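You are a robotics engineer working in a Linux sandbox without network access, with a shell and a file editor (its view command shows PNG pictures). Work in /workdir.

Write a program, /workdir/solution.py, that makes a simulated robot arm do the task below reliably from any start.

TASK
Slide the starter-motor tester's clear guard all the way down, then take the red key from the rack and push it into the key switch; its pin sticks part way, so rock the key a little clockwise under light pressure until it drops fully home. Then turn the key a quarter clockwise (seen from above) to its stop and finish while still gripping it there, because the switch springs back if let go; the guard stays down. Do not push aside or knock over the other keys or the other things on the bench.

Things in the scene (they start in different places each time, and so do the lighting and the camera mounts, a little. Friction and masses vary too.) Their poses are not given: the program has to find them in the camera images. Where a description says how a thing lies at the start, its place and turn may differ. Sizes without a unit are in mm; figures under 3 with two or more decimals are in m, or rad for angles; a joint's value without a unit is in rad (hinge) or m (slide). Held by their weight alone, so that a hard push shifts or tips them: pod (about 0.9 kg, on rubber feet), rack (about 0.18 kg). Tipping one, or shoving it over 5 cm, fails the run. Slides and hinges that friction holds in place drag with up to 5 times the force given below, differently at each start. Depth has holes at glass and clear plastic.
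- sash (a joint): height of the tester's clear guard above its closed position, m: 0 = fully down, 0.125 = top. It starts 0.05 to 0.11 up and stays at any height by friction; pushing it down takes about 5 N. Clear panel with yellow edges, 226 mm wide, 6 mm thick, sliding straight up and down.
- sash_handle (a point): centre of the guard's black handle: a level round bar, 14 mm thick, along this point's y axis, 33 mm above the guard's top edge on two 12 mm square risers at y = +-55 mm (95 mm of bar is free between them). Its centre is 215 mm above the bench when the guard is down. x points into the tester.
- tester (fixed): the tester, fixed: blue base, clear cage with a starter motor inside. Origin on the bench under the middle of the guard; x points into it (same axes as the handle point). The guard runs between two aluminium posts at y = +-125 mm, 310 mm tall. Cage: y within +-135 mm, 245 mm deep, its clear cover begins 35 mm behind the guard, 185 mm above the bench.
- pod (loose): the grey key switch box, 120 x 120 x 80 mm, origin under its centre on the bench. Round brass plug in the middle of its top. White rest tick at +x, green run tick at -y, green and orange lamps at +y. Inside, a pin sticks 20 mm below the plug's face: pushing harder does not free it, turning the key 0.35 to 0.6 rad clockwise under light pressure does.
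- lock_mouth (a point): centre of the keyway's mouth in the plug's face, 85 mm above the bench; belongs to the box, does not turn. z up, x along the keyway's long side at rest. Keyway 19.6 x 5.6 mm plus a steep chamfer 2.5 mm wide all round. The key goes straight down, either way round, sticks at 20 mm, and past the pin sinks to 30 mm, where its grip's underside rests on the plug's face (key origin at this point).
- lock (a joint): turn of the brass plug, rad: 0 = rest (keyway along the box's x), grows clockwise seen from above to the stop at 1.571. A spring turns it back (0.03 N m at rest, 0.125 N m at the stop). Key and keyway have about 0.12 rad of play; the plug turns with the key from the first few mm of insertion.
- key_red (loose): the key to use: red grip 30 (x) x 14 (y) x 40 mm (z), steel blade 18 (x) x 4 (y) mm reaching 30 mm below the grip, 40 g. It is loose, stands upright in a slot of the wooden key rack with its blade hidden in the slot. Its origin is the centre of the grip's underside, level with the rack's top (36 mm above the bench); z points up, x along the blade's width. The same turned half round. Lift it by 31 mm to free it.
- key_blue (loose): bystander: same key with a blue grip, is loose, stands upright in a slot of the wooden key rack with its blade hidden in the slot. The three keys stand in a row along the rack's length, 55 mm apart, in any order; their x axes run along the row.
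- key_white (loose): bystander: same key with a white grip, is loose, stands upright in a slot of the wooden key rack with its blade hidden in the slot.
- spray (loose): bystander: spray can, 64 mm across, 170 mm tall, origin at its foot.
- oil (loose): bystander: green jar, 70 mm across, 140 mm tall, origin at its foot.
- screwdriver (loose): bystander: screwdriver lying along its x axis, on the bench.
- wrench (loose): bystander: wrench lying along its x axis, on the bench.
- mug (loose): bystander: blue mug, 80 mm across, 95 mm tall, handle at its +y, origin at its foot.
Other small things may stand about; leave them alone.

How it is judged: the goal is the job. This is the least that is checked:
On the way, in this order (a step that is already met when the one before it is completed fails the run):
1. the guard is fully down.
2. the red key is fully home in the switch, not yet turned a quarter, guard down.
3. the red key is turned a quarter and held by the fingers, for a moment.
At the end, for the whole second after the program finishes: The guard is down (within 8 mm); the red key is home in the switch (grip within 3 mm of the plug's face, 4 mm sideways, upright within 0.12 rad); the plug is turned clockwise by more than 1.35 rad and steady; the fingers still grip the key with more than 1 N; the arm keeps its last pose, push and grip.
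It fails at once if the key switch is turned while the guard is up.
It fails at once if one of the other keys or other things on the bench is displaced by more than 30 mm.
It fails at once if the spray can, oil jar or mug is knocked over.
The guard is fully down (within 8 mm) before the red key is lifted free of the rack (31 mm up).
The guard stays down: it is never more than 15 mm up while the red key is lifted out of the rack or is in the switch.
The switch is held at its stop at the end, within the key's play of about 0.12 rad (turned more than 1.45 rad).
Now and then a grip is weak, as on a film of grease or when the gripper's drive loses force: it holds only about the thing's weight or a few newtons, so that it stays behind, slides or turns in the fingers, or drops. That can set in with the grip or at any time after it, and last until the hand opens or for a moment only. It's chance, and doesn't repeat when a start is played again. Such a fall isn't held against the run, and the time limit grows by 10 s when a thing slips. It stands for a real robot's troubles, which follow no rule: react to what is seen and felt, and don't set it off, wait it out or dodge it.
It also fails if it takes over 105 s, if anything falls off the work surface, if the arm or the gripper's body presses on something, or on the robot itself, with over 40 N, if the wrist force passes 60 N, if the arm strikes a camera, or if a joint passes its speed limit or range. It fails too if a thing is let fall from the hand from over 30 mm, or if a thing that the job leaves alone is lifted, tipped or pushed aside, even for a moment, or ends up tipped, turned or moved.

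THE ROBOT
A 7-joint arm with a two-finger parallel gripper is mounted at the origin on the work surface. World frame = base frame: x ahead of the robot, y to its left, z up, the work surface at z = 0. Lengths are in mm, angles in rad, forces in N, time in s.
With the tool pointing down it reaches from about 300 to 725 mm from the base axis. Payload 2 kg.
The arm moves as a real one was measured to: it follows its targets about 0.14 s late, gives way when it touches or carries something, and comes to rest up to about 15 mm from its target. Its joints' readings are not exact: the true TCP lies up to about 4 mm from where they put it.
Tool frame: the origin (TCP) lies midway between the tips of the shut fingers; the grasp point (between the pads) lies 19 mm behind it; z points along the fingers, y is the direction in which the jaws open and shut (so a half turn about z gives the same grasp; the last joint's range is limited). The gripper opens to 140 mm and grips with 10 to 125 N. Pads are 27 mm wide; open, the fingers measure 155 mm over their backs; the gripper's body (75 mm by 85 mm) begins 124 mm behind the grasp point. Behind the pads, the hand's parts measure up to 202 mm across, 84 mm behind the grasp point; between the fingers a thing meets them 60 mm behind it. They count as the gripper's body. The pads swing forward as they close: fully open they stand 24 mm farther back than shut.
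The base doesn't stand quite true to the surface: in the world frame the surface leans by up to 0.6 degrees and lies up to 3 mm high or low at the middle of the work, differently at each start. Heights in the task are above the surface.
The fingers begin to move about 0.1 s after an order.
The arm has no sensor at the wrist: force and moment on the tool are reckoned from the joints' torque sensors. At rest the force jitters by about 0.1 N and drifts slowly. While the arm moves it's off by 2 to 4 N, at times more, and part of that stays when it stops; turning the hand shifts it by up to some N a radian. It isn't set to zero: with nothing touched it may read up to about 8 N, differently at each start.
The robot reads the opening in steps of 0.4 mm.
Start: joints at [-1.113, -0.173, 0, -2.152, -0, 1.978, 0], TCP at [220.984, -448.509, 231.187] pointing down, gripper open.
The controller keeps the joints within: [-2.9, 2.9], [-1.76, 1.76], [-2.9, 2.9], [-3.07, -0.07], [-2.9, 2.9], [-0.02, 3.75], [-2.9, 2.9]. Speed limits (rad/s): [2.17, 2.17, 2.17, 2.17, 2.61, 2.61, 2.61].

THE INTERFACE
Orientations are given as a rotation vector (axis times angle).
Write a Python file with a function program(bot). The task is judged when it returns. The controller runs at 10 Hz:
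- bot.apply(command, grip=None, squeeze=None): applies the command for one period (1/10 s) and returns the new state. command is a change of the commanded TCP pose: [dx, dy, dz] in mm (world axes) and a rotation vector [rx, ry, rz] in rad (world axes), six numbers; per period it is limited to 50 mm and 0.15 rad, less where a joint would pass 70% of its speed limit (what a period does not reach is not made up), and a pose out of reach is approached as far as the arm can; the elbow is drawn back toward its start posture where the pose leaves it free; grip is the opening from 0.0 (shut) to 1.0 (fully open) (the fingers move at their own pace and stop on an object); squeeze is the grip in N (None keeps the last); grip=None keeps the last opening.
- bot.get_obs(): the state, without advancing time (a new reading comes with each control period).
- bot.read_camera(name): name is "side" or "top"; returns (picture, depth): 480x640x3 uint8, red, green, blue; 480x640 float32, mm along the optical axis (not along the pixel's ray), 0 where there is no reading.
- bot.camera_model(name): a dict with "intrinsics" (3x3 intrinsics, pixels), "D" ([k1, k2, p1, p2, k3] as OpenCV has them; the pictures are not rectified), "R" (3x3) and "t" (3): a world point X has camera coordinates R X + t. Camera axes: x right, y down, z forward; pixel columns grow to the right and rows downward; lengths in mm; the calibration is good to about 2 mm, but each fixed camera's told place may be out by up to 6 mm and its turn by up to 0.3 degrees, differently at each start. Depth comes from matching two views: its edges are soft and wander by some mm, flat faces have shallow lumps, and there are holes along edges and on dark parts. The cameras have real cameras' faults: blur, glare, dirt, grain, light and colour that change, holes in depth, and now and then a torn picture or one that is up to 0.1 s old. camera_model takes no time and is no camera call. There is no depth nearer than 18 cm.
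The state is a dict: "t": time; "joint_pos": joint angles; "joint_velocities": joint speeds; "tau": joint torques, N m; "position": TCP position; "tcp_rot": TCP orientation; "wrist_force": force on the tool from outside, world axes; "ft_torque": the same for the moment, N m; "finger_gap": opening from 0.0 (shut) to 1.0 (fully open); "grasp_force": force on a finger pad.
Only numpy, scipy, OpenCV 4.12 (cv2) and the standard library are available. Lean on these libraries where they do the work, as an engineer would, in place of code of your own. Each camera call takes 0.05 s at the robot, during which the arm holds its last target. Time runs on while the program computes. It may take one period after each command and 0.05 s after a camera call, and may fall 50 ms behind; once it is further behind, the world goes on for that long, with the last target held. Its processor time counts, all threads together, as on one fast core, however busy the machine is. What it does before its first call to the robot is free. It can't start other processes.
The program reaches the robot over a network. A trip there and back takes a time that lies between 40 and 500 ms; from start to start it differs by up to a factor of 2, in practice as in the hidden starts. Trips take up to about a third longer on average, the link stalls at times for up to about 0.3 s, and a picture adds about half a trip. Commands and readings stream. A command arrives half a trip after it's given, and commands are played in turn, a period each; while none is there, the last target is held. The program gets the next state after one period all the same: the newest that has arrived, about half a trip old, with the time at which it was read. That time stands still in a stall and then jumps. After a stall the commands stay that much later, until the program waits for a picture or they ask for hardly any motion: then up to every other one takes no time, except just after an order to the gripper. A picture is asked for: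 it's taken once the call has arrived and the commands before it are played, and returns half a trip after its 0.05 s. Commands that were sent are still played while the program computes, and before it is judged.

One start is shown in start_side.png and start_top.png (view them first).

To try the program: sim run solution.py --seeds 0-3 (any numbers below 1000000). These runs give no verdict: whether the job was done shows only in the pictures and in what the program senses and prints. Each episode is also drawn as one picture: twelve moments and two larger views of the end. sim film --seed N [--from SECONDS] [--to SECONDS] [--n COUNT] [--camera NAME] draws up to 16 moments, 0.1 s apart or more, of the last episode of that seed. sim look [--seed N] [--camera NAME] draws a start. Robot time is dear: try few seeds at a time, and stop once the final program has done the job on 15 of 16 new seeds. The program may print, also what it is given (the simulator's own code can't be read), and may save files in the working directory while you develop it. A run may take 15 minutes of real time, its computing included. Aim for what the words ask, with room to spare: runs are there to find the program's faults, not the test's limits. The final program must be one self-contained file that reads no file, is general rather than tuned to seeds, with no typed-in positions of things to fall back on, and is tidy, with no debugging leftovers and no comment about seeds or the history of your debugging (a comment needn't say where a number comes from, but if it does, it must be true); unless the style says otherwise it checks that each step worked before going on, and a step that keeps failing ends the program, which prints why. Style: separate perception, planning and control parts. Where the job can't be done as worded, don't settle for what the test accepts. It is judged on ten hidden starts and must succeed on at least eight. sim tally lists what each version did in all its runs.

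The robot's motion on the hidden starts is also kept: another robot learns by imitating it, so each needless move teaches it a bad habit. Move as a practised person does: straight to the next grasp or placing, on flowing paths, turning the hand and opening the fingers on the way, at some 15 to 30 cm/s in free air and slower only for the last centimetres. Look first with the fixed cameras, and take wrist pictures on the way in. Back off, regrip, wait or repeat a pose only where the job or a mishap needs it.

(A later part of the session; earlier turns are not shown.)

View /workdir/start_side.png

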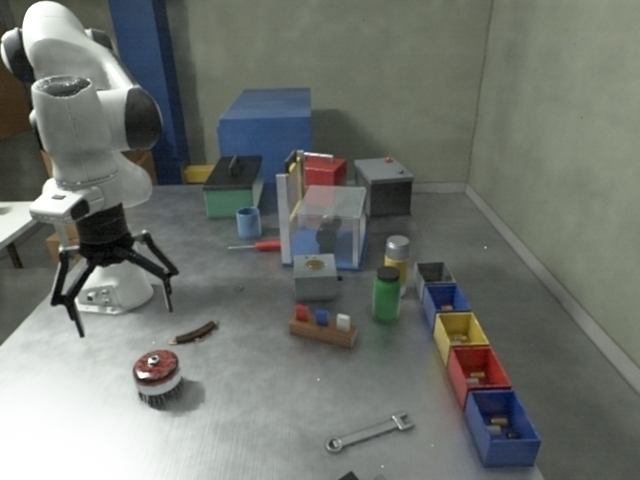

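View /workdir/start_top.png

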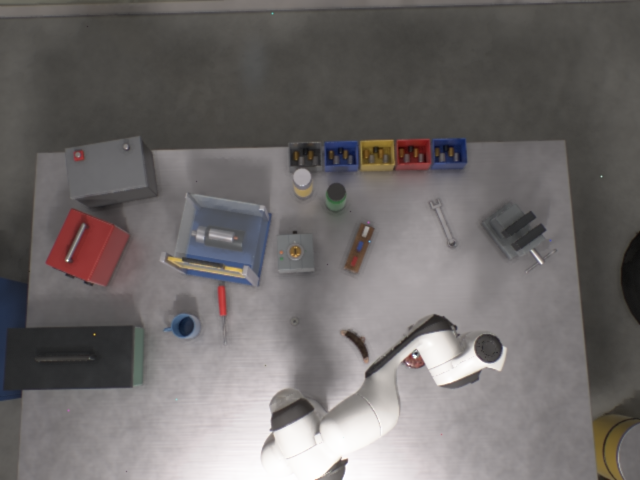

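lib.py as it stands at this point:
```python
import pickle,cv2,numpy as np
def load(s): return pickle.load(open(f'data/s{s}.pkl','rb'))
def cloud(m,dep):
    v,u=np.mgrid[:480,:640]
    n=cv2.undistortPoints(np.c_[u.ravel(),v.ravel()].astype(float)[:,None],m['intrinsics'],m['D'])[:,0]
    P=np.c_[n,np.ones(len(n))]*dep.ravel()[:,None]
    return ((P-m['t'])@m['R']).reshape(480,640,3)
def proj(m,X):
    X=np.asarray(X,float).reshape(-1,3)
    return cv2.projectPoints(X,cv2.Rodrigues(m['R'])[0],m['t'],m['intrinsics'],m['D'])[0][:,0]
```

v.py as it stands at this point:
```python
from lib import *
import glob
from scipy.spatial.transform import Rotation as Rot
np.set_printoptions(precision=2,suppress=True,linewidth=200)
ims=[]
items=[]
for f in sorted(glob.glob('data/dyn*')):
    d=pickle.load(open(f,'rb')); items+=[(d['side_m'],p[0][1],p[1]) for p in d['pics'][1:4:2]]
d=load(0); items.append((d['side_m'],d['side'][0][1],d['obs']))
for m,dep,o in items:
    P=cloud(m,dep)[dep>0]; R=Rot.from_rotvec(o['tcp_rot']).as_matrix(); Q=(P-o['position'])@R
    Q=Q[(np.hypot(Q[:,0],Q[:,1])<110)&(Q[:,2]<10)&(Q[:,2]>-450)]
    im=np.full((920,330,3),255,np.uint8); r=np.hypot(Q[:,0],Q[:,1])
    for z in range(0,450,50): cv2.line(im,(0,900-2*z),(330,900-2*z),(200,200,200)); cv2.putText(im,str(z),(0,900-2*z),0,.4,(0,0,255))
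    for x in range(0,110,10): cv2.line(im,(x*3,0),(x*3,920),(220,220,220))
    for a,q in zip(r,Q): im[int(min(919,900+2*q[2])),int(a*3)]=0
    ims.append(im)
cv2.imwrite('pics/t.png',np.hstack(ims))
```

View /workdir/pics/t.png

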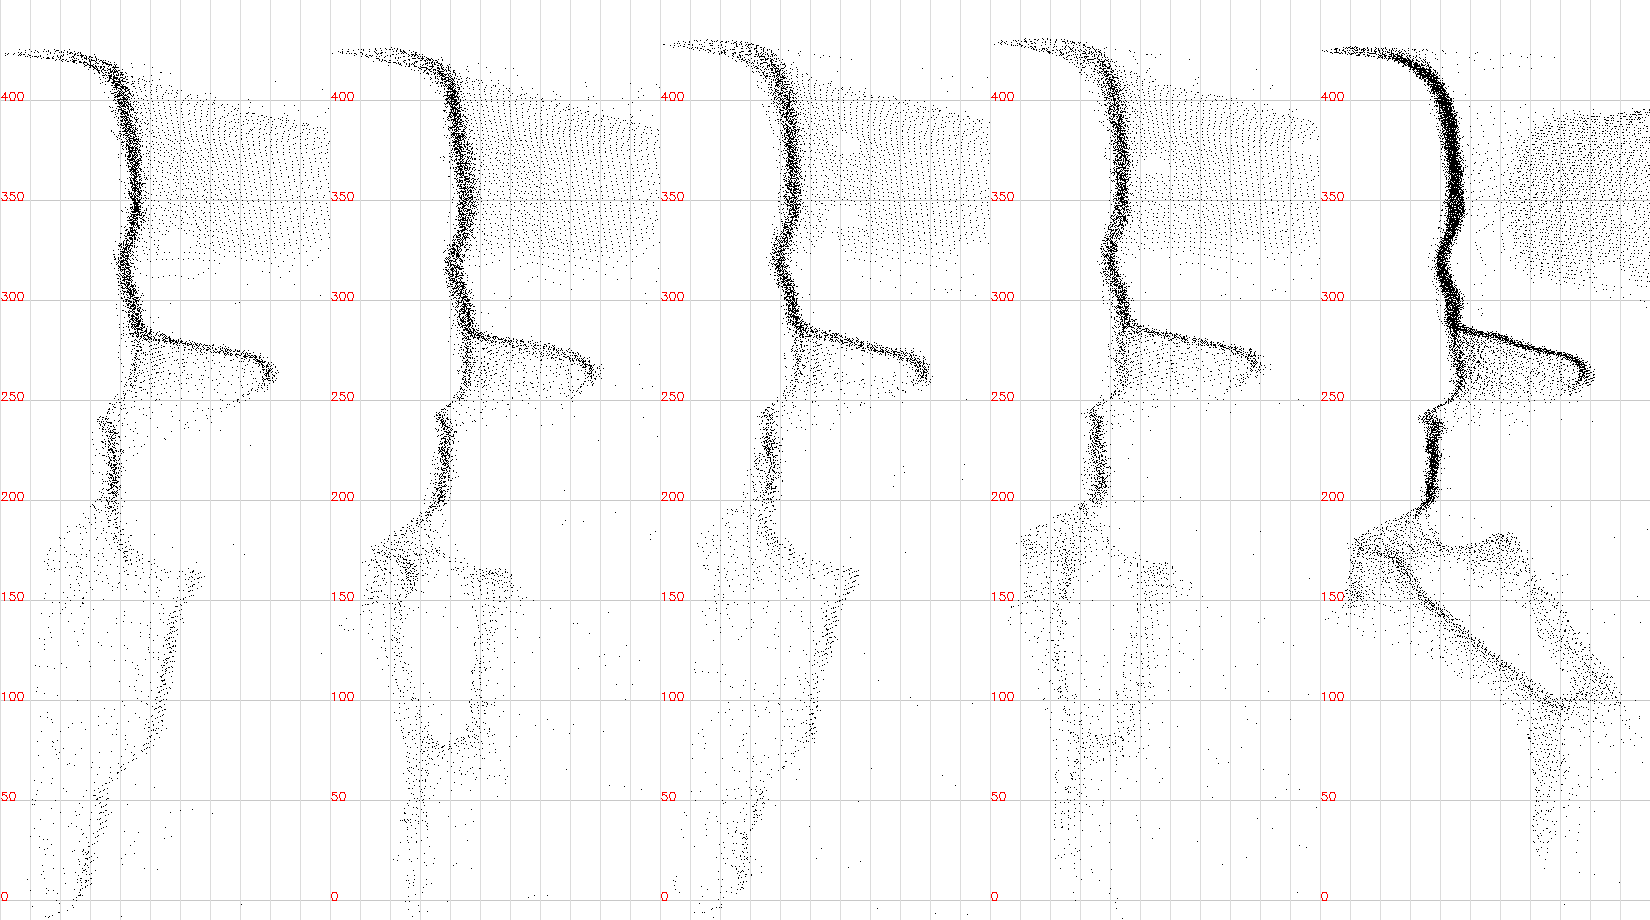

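```bash
cd /workdir; cat > perc.py <<'E'
from dataclasses import dataclass

import cv2
import numpy as np
from scipy import ndimage
from scipy.optimize import least_squares
from scipy.spatial.transform import Rotation

cv2.setNumThreads(1)

# ---------------------------------------------------------------------------
# Geometry (mm, rad; heights are above the bench)
# ---------------------------------------------------------------------------
UP = np.array([0.0, 0.0, 1.0])
HANDLE_TOP = 222.0          # top of the handle's bar with the guard down
RACK_TOP = 36.0
KEY_PITCH = 55.0
GRIP_SIZE = (30.0, 14.0, 40.0)
BLADE = 30.0
MOUTH = 85.0
PIN_DEPTH = 20.0
MAX_OPENING = 140.0
# Radius of the round wrist against the distance behind the TCP.
WRIST_PROFILE = np.array([
    [205, 37.5], [240, 37.5], [255, 44], [290, 44], [320, 40], [345, 44], [370, 44], [400, 41]])


class TaskError(Exception):
    """A step cannot be done; the message says why."""


def turn_z(angle):
    c, s = np.cos(angle), np.sin(angle)
    return np.array([[c, -s, 0.0], [s, c, 0.0], [0.0, 0.0, 1.0]])


def wrap(angle, period=2 * np.pi):
    return (angle + period / 2) % period - period / 2


@dataclass
class Pose:
    """Place of an upright thing: its origin and its turn about the vertical."""
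    xyz: np.ndarray
    yaw: float

    def at(self, local):
        return self.xyz + np.asarray(local, float) @ turn_z(self.yaw).T

    def local(self, points):
        return (points - self.xyz) @ turn_z(self.yaw)

    def moved(self, dx=0.0, dy=0.0, dyaw=0.0, dz=0.0):
        return Pose(self.xyz + [dx, dy, dz], self.yaw + dyaw)


# A shape is a list of convex solids, in the order in which they cover each
# other. A solid is a list of faces, each wound anticlockwise seen from outside.
BOX_CORNERS = np.array([[x, y, z] for x in (-.5, .5) for y in (-.5, .5) for z in (-.5, .5)])
BOX_FACES = np.array([[0, 1, 3, 2], [4, 6, 7, 5], [0, 4, 5, 1], [2, 3, 7, 6], [0, 2, 6, 4], [1, 5, 7, 3]])


def box(centre, size):
    return (BOX_CORNERS * size + centre)[BOX_FACES]


def disc(centre, radius, corners=12):
    angle = np.linspace(0, 2 * np.pi, corners, endpoint=False)
    return (centre + radius * np.c_[np.cos(angle), np.sin(angle), 0 * angle])[None]


def pod_shape(a=28,b=19.5,lx=0,ly=47,gx=-21,zr=82):
    return [box((0, 0, 40), (120, 120, 80)), disc((0, 0, zr), a), disc((0, 0, MOUTH), b),
            box((0, 0, MOUTH), (22, 7, 0.01)), disc((lx, ly, 83), 6, 8), disc((gx, ly, 83), 6, 8)]


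def rack_shape(l=170,w=42,h=40):
    keys = [box((slot * KEY_PITCH, 0, RACK_TOP + h/2), (30,14,h)) for slot in (-1, 0, 1)]
    return [box((0, 0, RACK_TOP / 2), (l, w, RACK_TOP))] + keys


def tester_shape(lift,px=28,py=16,rt=10,rh=12,zb=18,hl=135):
    """From the far post (+y) to the near one."""
    return [box((0, 125, 155), (px, py, 310)), box((0, 0, lift + zb), (rt, 226, rh)),
            box((0, 0, lift + 182-rh/2), (rt, 226, rh)), box((0, 0, lift + 215), (13, hl, 13)),
            box((0, -125, 155), (px, py, 310))]


def finger_shape(gap,th=7.5,dz=0):
    """The two fingertips about the TCP, with z up; the one at -y is in front."""
    back = 100 * (1 - np.sqrt(1 - (gap / 200 - 0.049) ** 2))+dz
    return [box((0, side * (gap + th) / 2, back + 35), (27, th, 70)) for side in (1, -1)]


def key_shape():
    return [box((0, 0, -BLADE / 2), (18, 4, BLADE)), box((0, 0, 20), GRIP_SIZE)]


def place(shape, pose):
    return [pose.at(solid) for solid in shape]


# ---------------------------------------------------------------------------
# Perception
# ---------------------------------------------------------------------------
class Camera:
    """A fixed camera. Once levelled, it works in a frame whose z = 0 is the bench as it sees it."""

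    def __init__(self, model):
        self.K, self.D = np.array(model["intrinsics"], float), np.array(model["D"], float)
        self.R, self.t = np.array(model["R"], float), np.array(model["t"], float)
        maps = cv2.initInverseRectificationMap(self.K, self.D, np.eye(3), np.eye(3), (640, 480), cv2.CV_32FC1)
        self.rays = np.dstack([*maps, np.ones((480, 640), np.float32)])

    @property
    def centre(self):
        return -self.t @ self.R

    def project(self, points):
        pixels = cv2.projectPoints(np.reshape(points, (-1, 3)) @ self.R.T + self.t,
                                   np.zeros(3), np.zeros(3), self.K, self.D)[0]
        return pixels.reshape(np.shape(points)[:-1] + (2,))

    def cloud(self, depth):
        """One point per pixel; NaN where there is no depth."""
        return (self.rays * np.where(depth > 0, depth, np.nan)[..., None] - self.t) @ self.R

    def at_height(self, rows, cols, height):
        rays = self.rays[rows, cols] @ self.R
        return self.centre + rays * ((height - self.centre[2]) / rays[..., 2:])

    def level(self, depth):
        """Fit the bench's plane. Returns (R, t) that take told world points into the bench frame."""
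        points = self.cloud(depth)[::3, ::3].reshape(-1, 3)
        points = points[within_reach(points) & (np.abs(points[:, 2]) < 25)]
        terms = np.c_[points[:, :2], np.ones(len(points))]
        keep = np.ones(len(points), bool)
        for _ in range(6):
            plane = np.linalg.lstsq(terms[keep], points[keep, 2], rcond=None)[0]
            error = points[:, 2] - terms @ plane
            keep = np.abs(error) < 2.5 * error[keep].std()
        R = Rotation.from_rotvec([-plane[1], plane[0], 0]).as_matrix()
        t = -R @ (plane[2] * UP)
        self.R = self.R @ R.T
        self.t = self.t - self.R @ t
        return R, t


def within_reach(points):
    radius = np.hypot(points[..., 0], points[..., 1])
    return (radius > 280) & (radius < 800) & (points[..., 0] > 200)


class View:
    """What a camera sees of a still scene, merged from one or more frames."""

    def __init__(self, camera, frames):
        self.camera = camera
        self.picture = np.median([f[0] for f in frames], axis=0).astype(np.float32)
        self.depth = merge_depths(frames)
        self.cloud = camera.cloud(self.depth)

    def sample(self, image, points):
        pixels = self.camera.project(np.asarray(points, float))
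        return ndimage.map_coordinates(image, [pixels[..., 1], pixels[..., 0]], order=1, mode="nearest")

    def points_near(self, centre, radius, low, high):
        points = self.cloud[(self.cloud[..., 2] > low) & (self.cloud[..., 2] < high)]
        return points[np.linalg.norm(points[:, :2] - centre[:2], axis=1) < radius]


def merge_depths(frames):
    depths = np.array([f[1] for f in frames])
    return depths.sum(0) / np.maximum((depths > 0).sum(0), 1).astype(np.float32)


def render(camera, shape, cols, rows):
    """How much of each pixel every visible face covers, and how much stays uncovered."""
    layers, free = [], np.ones(cols.shape, np.float32)
    for solid in shape[::-1]:
        corners = camera.project(solid)
        edges = np.roll(corners, -1, axis=1) - corners
        facing = (corners[..., 0] * edges[..., 1] - corners[..., 1] * edges[..., 0]).sum(1) < 0
        corners, edges = corners[facing], edges[facing]
        nx, ny = (edges[..., ::-1] * [1, -1] / (np.linalg.norm(edges, axis=-1, keepdims=True) + 1e-9)).T
        lines = np.array([nx, ny, -nx * corners.T[0] - ny * corners.T[1]], np.float32)[..., None, None]
        outside = np.clip(0.5 - (lines[0] * cols + lines[1] * rows + lines[2]), 0, 1)
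        cover = np.clip(1 - outside.sum(0), 0, 1)
        layers.extend(cover * free)
        free = free * np.clip(1 - cover.sum(0), 0, 1)
    return np.dstack(layers), free


def band_pass(image, sigma):
    return cv2.GaussianBlur(image, (0, 0), sigma) - cv2.GaussianBlur(image, (0, 0), 2 * sigma + 1.5)


def fit_picture(view, shape_of, spread, window=None, behind=None, blurs=(1.5, 0.6)):
    """Find the parameters for which shape_of(parameters) best explains the picture.

    Each face may take any flat colour, so that the fit does not depend on the light. `spread` is
    how far each parameter is expected to lie from zero, `window` the points that frame the part
    of the picture used, and `behind` an earlier view of what the shape now stands in front of.
    Returns the parameters and the share of the picture's contrast that the shape explains.
    """
    spread = np.array(spread, float)
    if window is None:
        window = np.vstack([solid.reshape(-1, 3) for solid in shape_of(0 * spread)])
    frame = view.camera.project(window)
    left, top = np.maximum(frame.min(0) - 7, 0).astype(int)
    right, bottom = np.minimum(frame.max(0) + 8, (640, 480)).astype(int)
    rows, cols = np.mgrid[top:bottom, left:right].astype(np.float32)
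    patch = view.picture[top:bottom, left:right]

    def misfit(parameters, seen, blur):
        layers, free = render(view.camera, shape_of(parameters), cols, rows)
        basis = band_pass(layers, np.hypot(blur, 0.7)).reshape(rows.size, -1).astype(float)
        inverse = np.linalg.inv(basis.T @ basis + 1e-3 * np.eye(basis.shape[1]))

        def unexplained(image):
            return image - basis @ (inverse @ (basis.T @ image))

        error = unexplained(seen)
        if behind is not None:
            rest = behind.picture[top:bottom, left:right] * cv2.GaussianBlur(free, (0, 0), 0.7)[..., None]
            rest = unexplained(band_pass(rest, blur).reshape(-1, 3))
            error = error - rest * (rest * error).sum() / (rest * rest).sum()
        # Colour differences count more than brightness, which shadows and glints disturb.
        return (error - 0.6 * error.mean(1, keepdims=True)).ravel()

    parameters = 0 * spread
    for blur in blurs:
        seen = band_pass(patch, blur).reshape(-1, 3)
        scale = 1.5 * misfit(parameters, seen, blur).std()

        def residuals(p):
            return np.r_[misfit(p, seen, blur) / scale, p / spread]

        def jacobian(p):
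            here = residuals(p)
            return np.array([(residuals(p + step) - here) / step.sum() for step in np.diag(spread / 25)]).T

        parameters = least_squares(residuals, parameters, jacobian, x_scale=spread, loss="soft_l1",
                                   ftol=2e-4, max_nfev=12).x
    contrast = (seen - 0.6 * seen.mean(1, keepdims=True)).var()
    return parameters, 1 - misfit(parameters, seen, blur).var() / contrast


def fit_cloud(points, distance_of, spread):
    """Find the parameters that put a surface through the points, ignoring those far from it."""
    points = points[::len(points) // 1500 + 1]
    spread = np.array(spread, float)
    parameters = 0 * spread
    for scale in (5.0, 1.5):
        parameters = least_squares(lambda p: np.r_[distance_of(points, p), p / spread], parameters,
                                   x_scale=spread, loss="cauchy", f_scale=scale, ftol=1e-5).x
    return parameters, int(np.sum(np.abs(distance_of(points, parameters)) < 3))


def box_distance(points, boxes):
    """Signed distance to the nearest of some axis-parallel boxes."""
    corners = np.reshape(boxes, (len(boxes), -1, 3))
    beyond = np.maximum(corners.min(1)[:, None] - points, points - corners.max(1)[:, None])
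    return (np.linalg.norm(np.maximum(beyond, 0), axis=2) + np.minimum(beyond.max(2), 0)).min(0)


def colour_maps(view):
    """Redness, blueness and yellowness, white-balanced on the bench."""
    logs = np.log(cv2.GaussianBlur(view.picture, (0, 0), 1.0) + 8)
    logs -= np.median(logs[within_reach(view.cloud) & (np.abs(view.cloud[..., 2]) < 8)], axis=0)
    r, g, b = logs.transpose(2, 0, 1)
    return np.minimum(r - g, r + b - 2 * g), np.minimum(b - g, b - r), np.minimum(r, g) - b


def height_map(view):
    """Smoothed heights with small holes filled; 0 in large holes."""
    height = view.cloud[..., 2].astype(np.float32)
    valid = cv2.GaussianBlur(np.isfinite(height).astype(np.float32), (0, 0), 1.2)
    return np.where(valid > 0.02, cv2.GaussianBlur(np.nan_to_num(height), (0, 0), 1.2) / (valid + 1e-6), 0)


def regions(mask):
    labels, count = ndimage.label(mask)
    return ndimage.value_indices(labels, ignore_value=0).values() if count else []


def peaks(image, mask, count):
    """Rows and columns of the strongest local maxima inside the mask."""
    image = np.where(mask, image, 0)
    rows, cols = np.nonzero((image == ndimage.maximum_filter(image, 9)) & (image > 0.05))
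    best = np.argsort(-image[rows, cols])[:count]
    return rows[best], cols[best]


def detect_pod(top, height, red, yellow):
    """A brass spot in the middle of a square 80 mm high; the orange lamp tells its sides apart."""
    level = (np.abs(height - 80) < 25) & within_reach(top.cloud if 0 else top.camera.at_height(slice(None), slice(None), 80))
    broad = cv2.blur(level.astype(np.float32), (27, 27)) > 0.8
    rows, cols = peaks(cv2.GaussianBlur(yellow, (0, 0), 3), broad, 1)
    if not len(rows):
        raise TaskError("the key switch is not in sight")
    centre = top.camera.at_height(rows[0], cols[0], MOUTH) * [1, 1, 0]
    inside = np.array([[x, y, 80] for x in (-52, 52) for y in (-52, 52)])
    outside = np.array([[x, y, 80] for a in (-70, 70) for b in (-25, 25) for x, y in ((a, b), (b, a))])
    lamp = red - cv2.GaussianBlur(red, (0, 0), 4)
    poses = [Pose(centre, yaw) for yaw in np.arange(-np.pi, np.pi, 0.03)]
    plateau = np.clip(height / 80, 0, 1)
    return max(poses, key=lambda p: top.sample(plateau, p.at(inside)).mean() - top.sample(plateau, p.at(outside)).mean()
               + 3 * top.sample(lamp, p.at([[0, 47, 83]]))[0])


def detect_rack(top, height, red, blue):
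    """A red and a blue key on a narrow ridge. Returns the rack's pose and the red key's slot."""
    level = (height > 30) & (height < 95) & within_reach(top.camera.at_height(slice(None), slice(None), 70))
    reds, blues = (top.camera.at_height(*peaks(colour - cv2.GaussianBlur(colour, (0, 0), 5), level, 25), 70)
                   for colour in (red, blue))
    row = np.array([[x, 0, 70] for x in (-KEY_PITCH, 0, KEY_PITCH)])
    around = np.array([[x, y, 40] for x in (-55, 0, 55) for y in (-42, 42)] + [[-110, 0, 40], [110, 0, 40]])
    ridge = np.clip(height / 40, 0, 1)
    best, best_score = None, 0.02
    for r in reds:
        for b in blues:
            apart = np.linalg.norm(b - r)
            slots = round(apart / KEY_PITCH)
            if slots not in (1, 2) or abs(apart - slots * KEY_PITCH) > 14:
                continue
            along = (b - r) / apart
            for slot in range(-1, 2 - slots):
                centre = (r + b) / 2 - along * KEY_PITCH * (slot + slots / 2)
                pose = Pose(centre * [1, 1, 0], np.arctan2(along[1], along[0]))
                stands_out = top.sample(ridge, pose.at(row)).min() - top.sample(ridge, pose.at(around)).mean()
                score = stands_out * min(top.sample(red, [r])[0], top.sample(blue, [b])[0])
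                if stands_out > 0.4 and score > best_score:
                    best, best_score = (pose, slot), score
    if best is None:
        raise TaskError("the key rack is not in sight")
    pose, slot = best
    return (pose, slot) if np.cos(pose.yaw) > 0 else (Pose(pose.xyz, wrap(pose.yaw + np.pi)), -slot)


def detect_tester(top, height, yellow):
    """A tall, thin, yellow-edged wall as long as the guard with its posts."""
    arm = ndimage.maximum_filter(height > 380, 15)
    tall = (top.cloud[..., 2] > 200) & ~arm & within_reach(top.cloud)
    best, best_score = None, 0
    for pixels in regions(ndimage.maximum_filter(tall, 7)):
        points = top.cloud[pixels][tall[pixels]][:, :2]
        along = np.linalg.svd(points - points.mean(0), full_matrices=False)[2][0]
        low, high = np.percentile((points - points.mean(0)) @ along, [1, 99])
        score = np.clip(yellow[pixels], 0, None).sum()
        if 200 < high - low < 330 and score > best_score:
            centre = points.mean(0) + along * (low + high) / 2
            best = Pose(np.r_[centre, 0], wrap(np.arctan2(along[1], along[0]) + np.pi / 2, np.pi))
            best_score = score
    if best is None:
        raise TaskError("the tester's guard is not in sight")
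    return best


def refine(view, shape, pose, turn=0.05):
    step, _ = fit_picture(view, lambda p: place(shape, pose.moved(*p)), (4, 4, turn))
    return pose.moved(*step)


def carry_over(side, boxes, pose, radius, top_height):
    """The cameras disagree by some mm: shift a pose from the top view onto the side view's depth."""
    points = side.points_near(pose.xyz, radius, 12, top_height + 8)
    step, _ = fit_cloud(points, lambda x, p: box_distance(pose.moved(*p).local(x), boxes), (15, 15))
    return pose.moved(*step)


def wrist_offset(view, tcp, rotation):
    """How far the round wrist is seen from where the arm's readings put it; None if not seen."""
    def coordinates(points, shift):
        local = (points - tcp - shift) @ rotation
        return np.hypot(local[:, 0], local[:, 1]), -local[:, 2]

    def distance(points, shift):
        radius, back = coordinates(points, shift)
        return radius - np.interp(back, *WRIST_PROFILE.T)

    points = view.points_near(tcp, 70, tcp[2] + WRIST_PROFILE[0, 0], tcp[2] + WRIST_PROFILE[-1, 0])
    if len(points) < 200:
        return None
    shift, support = fit_cloud(points, distance, (10, 10, 5))
    return shift if support > 150 else None
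E
cat > t1.py <<'E'
from perc import *
from lib import load
import time,sys,pickle
np.set_printoptions(precision=1,suppress=True,linewidth=200)
def fm(p): return '(%.1f %.1f %.3f)'%(*p.xyz[:2],p.yaw)
res={}
for s in range(12):
    d=load(s); t0=time.process_time(); V={}
    for c in('top','side'):
        cam=Camera(d[c+'_m']); fr=cam.level(merge_depths(d[c])); V[c]=View(cam,d[c][:3])
    top,side=V['top'],V['side']
    red,blue,yel=colour_maps(top); h=height_map(top); t1=time.process_time()
    pod0=detect_pod(top,h,red,yel); rack0,slot=detect_rack(top,h,red,blue); te0=detect_tester(top,h,yel); t2=time.process_time()
    pod1=refine(top,pod_shape(),pod0); rack1=refine(top,rack_shape(),rack0)
    pod2=carry_over(side,pod_shape()[:1],pod1,100,80); rack2=carry_over(side,rack_shape(),rack1,100,76)
    pod3=refine(side,pod_shape(),pod2); rack3=refine(side,rack_shape(),rack2)
    t3=time.process_time()
    print(s,'pod',*map(fm,(pod0,pod1,pod2,pod3)),'\n  rack',slot,*map(fm,(rack0,rack1,rack2,rack3)),'\n  rel top-side',(pod1.xyz-rack1.xyz)-(pod3.xyz-rack3.xyz),fm(te0),'t %.2f %.2f %.2f'%(t1-t0,t2-t1,t3-t2))
    res[s]=dict(top=top,side=side,pod=(pod1,pod3),rack=(rack1,rack3),te=te0,fr=fr,obs=d['obs'])
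pickle.dump(res,open('/tmp/res.pkl','wb'))
E
OPENBLAS_NUM_THREADS=1 python3 t1.py
```

```text
0 pod (582.2 -43.1 -0.052) (581.6 -44.3 -0.078) (591.3 -59.4 -0.078) (589.0 -61.0 -0.061) 
  rack 0 (436.2 -278.9 -0.204) (439.3 -281.3 -0.188) (445.2 -298.3 -0.188) (447.1 -297.8 -0.188) 
  rel top-side [0.3 0.2 0. ] (552.2 352.9 0.180) t 0.19 0.08 0.27
1 pod (451.1 -28.1 0.158) (453.1 -27.6 0.178) (450.2 -29.3 0.178) (451.8 -29.3 0.200) 
  rack 1 (418.9 -335.4 -0.803) (414.8 -332.1 -0.791) (408.6 -333.2 -0.791) (410.8 -336.5 -0.786) 
  rel top-side [-2.7 -2.8  0. ] (567.5 376.6 -0.341) t 0.18 0.09 0.41
2 pod (447.6 -130.6 -0.352) (448.6 -128.1 -0.349) (443.1 -126.1 -0.349) (443.6 -126.7 -0.346) 
  rack 0 (602.6 -235.8 -0.139) (604.4 -235.7 -0.150) (596.7 -234.1 -0.150) (599.1 -234.4 -0.151) 
  rel top-side [-0.2 -0.   0. ] (538.7 227.0 -0.515) t 0.17 0.08 0.31
3 pod (534.4 -39.5 -0.262) (533.0 -40.7 -0.268) (534.5 -34.5 -0.268) (535.4 -33.4 -0.277) 
  rack -1 (478.7 -278.3 -0.063) (482.3 -279.3 -0.091) (480.8 -273.0 -0.091) (484.8 -271.3 -0.100) 
  rel top-side [0.1 0.6 0. ] (542.2 259.9 0.067) t 0.18 0.08 0.40
Traceback (most recent call last):
  File "/workdir/t1.py", line 13, in <module>
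    pod0=detect_pod(top,h,red,yel); rack0,slot=detect_rack(top,h,red,blue); te0=detect_tester(top,h,yel); t2=time.process_time()
                                               ~~~~~~~~~~~^^^^^^^^^^^^^^^^
  File "/workdir/perc.py", line 336, in detect_rack
    raise TaskError("the key rack is not in sight")
perc.TaskError: the key rack is not in sight
```

```bash
cd /workdir; cat > v.py <<'E'
from perc import *
from lib import load
ims=[]
for s in (4,9,11):
    d=load(s); cam=Camera(d['top_m']); cam.level(merge_depths(d['top'])); top=View(cam,d['top'][:3])
    red,blue,yel=colour_maps(top); h=height_map(top); r=(slice(170,300),slice(300,430))
    ims.append(np.hstack([top.picture[r][...,::-1].astype(np.uint8)]+[cv2.applyColorMap(np.clip(x[r]*255,0,255).astype(np.uint8),cv2.COLORMAP_TURBO) for x in (red,blue,h/100)]))
cv2.imwrite('pics/t.png',cv2.resize(np.vstack(ims),None,fx=3,fy=3))
E
python3 v.py
```

View /workdir/pics/t.png

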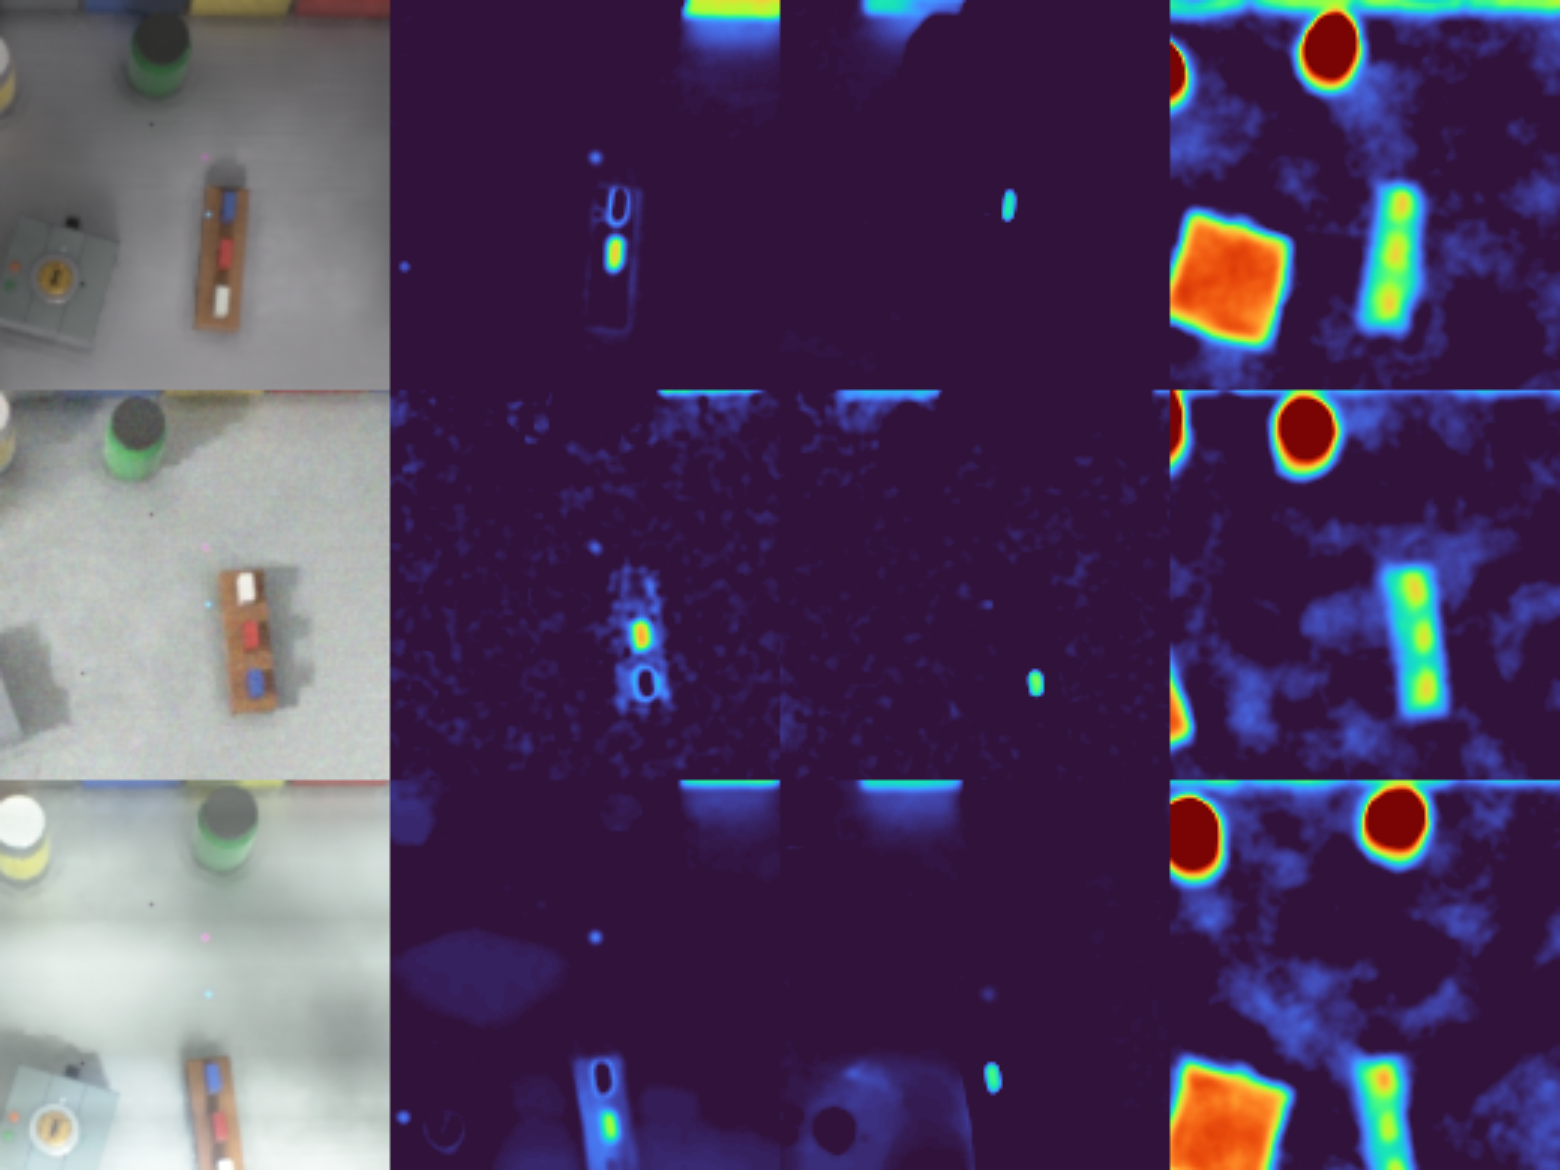

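```bash
cd /workdir; python3 - <<'E'
s=open('perc.py').read()
s=s.replace("peaks(colour - cv2.GaussianBlur(colour, (0, 0), 5), level, 25)","peaks(band_pass(np.maximum(colour, 0), 2.0), level, 40)").replace("(image > 0.05)","(image > 0.02)").replace("top.cloud if 0 else ","")
open('perc.py','w').write(s)
E
export OPENBLAS_NUM_THREADS=1; python3 t1.py
cat > t2.py <<'E'
from perc import *
import pickle
np.set_printoptions(precision=1,suppress=True,linewidth=200)
res=pickle.load(open('/tmp/res.pkl','rb'))
for name,f,d0,i in(('pod',pod_shape,[28,19.5,0,47,-21,82],0),('pod',pod_shape,[28,19.5,0,47,-21,82],1),('rack',rack_shape,[170,42,40],0),('rack',rack_shape,[170,42,40],1)):
    out=[]
    for s,r in res.items():
        v=r[('top','side')[i]]; pose=r[name][i]
        p,q=fit_picture(v,lambda p:place(f(*(d0+p[3:])),pose.moved(*p[:3])),[4,4,.05]+[4]*len(d0))
        out.append(np.r_[p[:2],d0+p[3:],q*100])
    print(name,i,np.median(out,0),np.std(out,0))
out=[];d0=[28,16,10,12,18,135]
for s,r in res.items():
    pose=r['te']; v=r['top']
    best=max((fit_picture(v,lambda p:place(tester_shape(l+p[3]),pose.moved(*p[:3])),[6,6,.05,15],blurs=(2.5,1.3))+(l,) for l in (60,100)),key=lambda x:x[1])
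    pose=pose.moved(*best[0][:3]); l=best[2]+best[0][3]
    p,q=fit_picture(v,lambda p:place(tester_shape(l+p[3],*(d0+p[4:])),pose.moved(*p[:3])),[4,4,.05,10]+[4]*6)
    print(s,best[0]*[1,1,100,1],p[:3]*[1,1,100],'%.1f'%(l+p[3]),d0+p[4:],'%.2f'%q); out.append(d0+p[4:])
print(np.median(out,0))
# wrist profile
prof=[]
for s,r in res.items():
    R,t=r['fr']; o=r['obs']; tcp=R@o['position']+t; rot=R@Rotation.from_rotvec(o['tcp_rot']).as_matrix()
    sh=wrist_offset(r['side'],tcp,rot); print(s,sh)
    Q=(r['side'].points_near(tcp,70,tcp[2]+180,tcp[2]+440)-tcp-sh)@rot; rr=np.hypot(*Q.T[:2]); k=rr<48
    prof.append([np.median(rr[k&(abs(-Q[:,2]-z)<2.5)]) for z in range(195,425,5)])
print(np.c_[range(195,425,5),np.nanmedian(prof,0)].tolist())
E
python3 t2.py
```

```text
0 pod (582.2 -43.1 -0.052) (581.6 -44.3 -0.078) (591.3 -59.4 -0.078) (589.0 -61.0 -0.061) 
  rack 0 (439.7 -280.2 -0.224) (439.3 -281.3 -0.188) (445.2 -298.3 -0.188) (447.0 -297.8 -0.188) 
  rel top-side [0.3 0.2 0. ] (552.2 352.9 0.180) t 0.15 0.07 0.24
1 pod (451.1 -28.1 0.158) (453.1 -27.6 0.178) (450.2 -29.3 0.178) (451.8 -29.3 0.200) 
  rack 1 (415.6 -332.0 -0.803) (414.8 -332.1 -0.791) (408.6 -333.2 -0.791) (410.8 -336.5 -0.786) 
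  rel top-side [-2.7 -2.8  0. ] (567.5 376.6 -0.341) t 0.16 0.07 0.36
2 pod (447.6 -130.6 -0.352) (448.6 -128.1 -0.349) (443.1 -126.1 -0.349) (443.6 -126.7 -0.346) 
  rack 0 (600.8 -236.0 -0.130) (604.4 -235.7 -0.150) (596.7 -234.1 -0.150) (599.1 -234.4 -0.151) 
  rel top-side [-0.2 -0.1  0. ] (538.7 227.0 -0.515) t 0.15 0.07 0.28
3 pod (534.4 -39.5 -0.262) (533.0 -40.7 -0.268) (534.5 -34.5 -0.268) (535.4 -33.4 -0.277) 
  rack -1 (482.2 -280.0 -0.085) (482.3 -279.3 -0.091) (480.8 -273.0 -0.091) (484.8 -271.3 -0.100) 
  rel top-side [0.1 0.6 0. ] (542.2 259.9 0.067) t 0.16 0.07 0.32
4 pod (510.5 -57.5 -0.292) (510.5 -57.2 -0.254) (512.4 -58.8 -0.254) (512.1 -58.9 -0.259) 
  rack 0 (542.7 -251.5 -0.067) (543.2 -250.5 -0.083) (545.5 -253.5 -0.083) (546.9 -252.7 -0.082) 
  rel top-side [ 2.2 -0.5  0. ] (560.3 231.4 0.172) t 0.15 0.07 0.25
5 pod (569.4 -43.2 -0.382) (569.8 -41.7 -0.368) (568.9 -43.6 -0.368) (569.8 -43.9 -0.371) 
  rack 1 (450.6 -181.2 -0.119) (450.3 -181.3 -0.105) (446.3 -185.2 -0.105) (452.6 -186.2 -0.110) 
  rel top-side [ 2.3 -2.7  0. ] (575.7 258.8 -0.059) t 0.15 0.06 0.27
6 pod (517.1 42.1 -0.082) (518.4 43.6 -0.122) (522.3 51.6 -0.122) (521.1 52.7 -0.132) 
  rack -1 (600.4 -251.7 0.187) (600.5 -252.8 0.177) (605.2 -246.4 0.177) (602.8 -244.2 0.190) 
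  rel top-side [-0.5 -0.5  0. ] (507.0 289.9 -0.077) t 0.16 0.07 0.26
7 pod (575.0 -41.4 0.278) (574.2 -42.4 0.269) (569.3 -38.9 0.269) (568.4 -39.9 0.256) 
  rack -1 (508.7 -375.9 -0.507) (511.2 -376.6 -0.514) (502.0 -374.0 -0.514) (505.6 -374.5 -0.514) 
  rel top-side [ 0.3 -0.4  0. ] (617.2 268.2 -0.256) t 0.16 0.07 0.29
8 pod (595.4 -154.6 -0.112) (595.7 -156.3 -0.093) (596.1 -157.1 -0.093) (601.1 -161.2 -0.210) 
  rack -1 (502.5 -285.7 -0.312) (502.2 -285.7 -0.294) (498.2 -287.9 -0.294) (502.1 -286.7 -0.279) 
  rel top-side [-5.5  3.9  0. ] (546.9 341.8 0.109) t 0.17 0.07 0.32
9 pod (485.3 47.4 0.338) (485.7 48.2 0.320) (472.4 48.5 0.320) (473.6 46.6 0.336) 
  rack 0 (553.4 -290.7 0.076) (552.5 -292.1 0.051) (541.2 -293.2 0.051) (542.3 -293.3 0.079) 
  rel top-side [1.9 0.4 0. ] (630.1 237.3 0.219) t 0.17 0.07 0.26
10 pod (540.8 -87.3 0.308) (538.5 -86.4 0.272) (540.2 -82.7 0.272) (538.0 -83.1 0.291) 
  rack 1 (626.1 -216.1 0.332) (625.1 -217.3 0.352) (629.5 -213.1 0.352) (624.4 -213.5 0.344) 
  rel top-side [-0.3  0.5  0. ] (666.1 259.2 -0.005) t 0.16 0.07 0.24
11 pod (421.2 -53.0 -0.292) (422.3 -51.8 -0.290) (432.5 -50.6 -0.290) (431.1 -54.6 -0.269) 
  rack 0 (426.7 -238.8 0.152) (426.1 -239.1 0.120) (435.6 -240.1 0.120) (435.8 -241.9 0.117) 
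  rel top-side [ 0.9 -0.1  0. ] (510.2 216.3 -0.137) t 0.16 0.07 0.24
pod 0 [  0.    0.   28.1  19.6   0.3  46.9 -21.5  80.1  61.7] [ 1.8  0.3  4.2  1.6  1.6  0.7  1.6 17.7  7.9]
pod 1 [  0.   -0.2  29.9  19.4   2.   42.8 -19.3  83.   37.9] [ 0.4  0.3  1.   2.3  4.   5.3  3.7  1.2 12.8]
rack 0 [ -0.1   0.6 166.2  50.1  40.7  85.4] [0.5 0.5 1.4 1.1 3.8 3.6]
rack 1 [ -0.1   0.7 164.2  50.4  39.8  65.7] [0.4 1.3 2.8 7.7 0.8 6.9]
0 [ 2.5 -3.4  0.1 32.1] [-0.3  1.8  0. ] 89.5 [ 26.3  16.1  11.5 112.3 -34.2 126.1] 0.71
1 [ -1.4  -2.3   2.9 -34.8] [ 1.1  0.4 -0.3] 72.1 [ 29.5  15.3   8.7 126.7 -56.  129. ] 0.48
2 [ -0.2  -2.   -0.9 -32.7] [ 0.6 -0.7  0.2] 68.1 [ 26.7  14.3  11.8   4.   -2.5 137.6] 0.51
3 [  2.2  -4.4   0.9 -33.6] [-0.6  0.8  0.1] 73.2 [ 28.1  13.2  11.  100.1 -31.  125.1] 0.70
4 [ 1.  -3.9  0.2 19.4] [-0.5  0.8  0. ] 80.0 [ 29.1  14.1  11.6 114.7 -37.1 126.1] 0.78
5 [  1.7  -4.2   0.3 -12.2] [-1.   0.7 -0. ] 95.9 [ 28.5  13.8  10.9 101.5 -30.4 127.3] 0.78
6 [ -0.8  -7.2  -1.6 -19.3] [ 0.5  0.6 -0.1] 86.2 [ 27.7  14.6   8.6 145.6 -64.  122.1] 0.80
7 [ 0.9 -2.6 -2.4 11.9] [-0.1 -0.  -0.1] 75.2 [ 28.2  13.8  11.1  27.    1.6 128.2] 0.58
8 [ 0.8 -5.7  0.5 -1.4] [-0.2  0.5 -0. ] 56.8 [ 27.1  14.4  11.6 110.3 -36.1 122.6] 0.82
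9 [ 6.3 -2.3  0.  30.8] [-2.7  0.3  0. ] 97.2 [ 28.6  16.8  12.5  52.6  49.  124.9] 0.70
10 [ -0.6  -0.9   1.  -29.5] [-0.4  1.2 -0. ] 69.1 [ 29.   15.3  11.7 114.6 -35.  126. ] 0.82
11 [  1.4  -3.1   1.  -41.6] [-0.1  0.4  0.1] 61.2 [ 27.1  13.8  10.2 137.2 -55.4 124. ] 0.74
[ 28.1  14.4  11.3 111.3 -34.6 126. ]
0 [ 1.8 -0.3 -0.6]
1 [-0.4 -0.3  1.4]
2 [ 1.7  2.7 -2.4]
3 [ 1.4  4.6 -2.6]
4 [-1.8 -3.8  2.2]
5 [-2.5 -2.5  5.2]
6 [-0.2  4.3  1.9]
7 [-3.4  0.8  4.8]
8 [-1.  -2.6  3. ]
9 [-2.2 -0.9  1.1]
10 [-1.6  4.3  6.3]
11 [ 0.4 -2.3  7.5]
[[195.0, 33.058200203902594], [200.0, 36.111868751409276], [205.0, 36.48115521950254], [210.0, 36.64339090293129], [215.0, 36.82302281318029], [220.0, 36.99298672369054], [225.0, 36.50148980001739], [230.0, 36.51866283694878], [235.0, 36.83588154686304], [240.0, 35.270649865200575], [245.0, 35.177785359101236], [250.0, 40.65943692653811], [255.0, 43.36380353378712], [260.0, 43.817692305361334], [265.0, 43.980196937792996], [270.0, 44.0383754596765], [275.0, 44.03027087413951], [280.0, 44.461125966933494], [285.0, 44.90630776162218], [290.0, 43.81769314218295], [295.0, 43.6430476738233], [300.0, 43.2975694033025], [305.0, 42.21533542971001], [310.0, 40.84371231652369], [315.0, 40.14737745640262], [320.0, 40.025992886778894], [325.0, 40.423141728879216], [330.0, 41.494651754060406], [335.0, 42.96971736007861], [340.0, 43.92847295712134], [345.0, 44.16664362872872], [350.0, 44.31154996449146], [355.0, 44.222380446688675], [360.0, 44.057474411188394], [365.0, 43.9058697045885], [370.0, 43.64286129811742], [375.0, 43.209068049458594], [380.0, 42.95783234249117], [385.0, 42.59499137005966], [390.0, 42.01352786746911], [395.0, 41.31613214260196], [400.0, 40.26586609203774], [405.0, 38.91965632685136], [410.0, 36.892336685146496], [415.0, 33.48575524588186], [420.0, 27.538493214883363]]
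```

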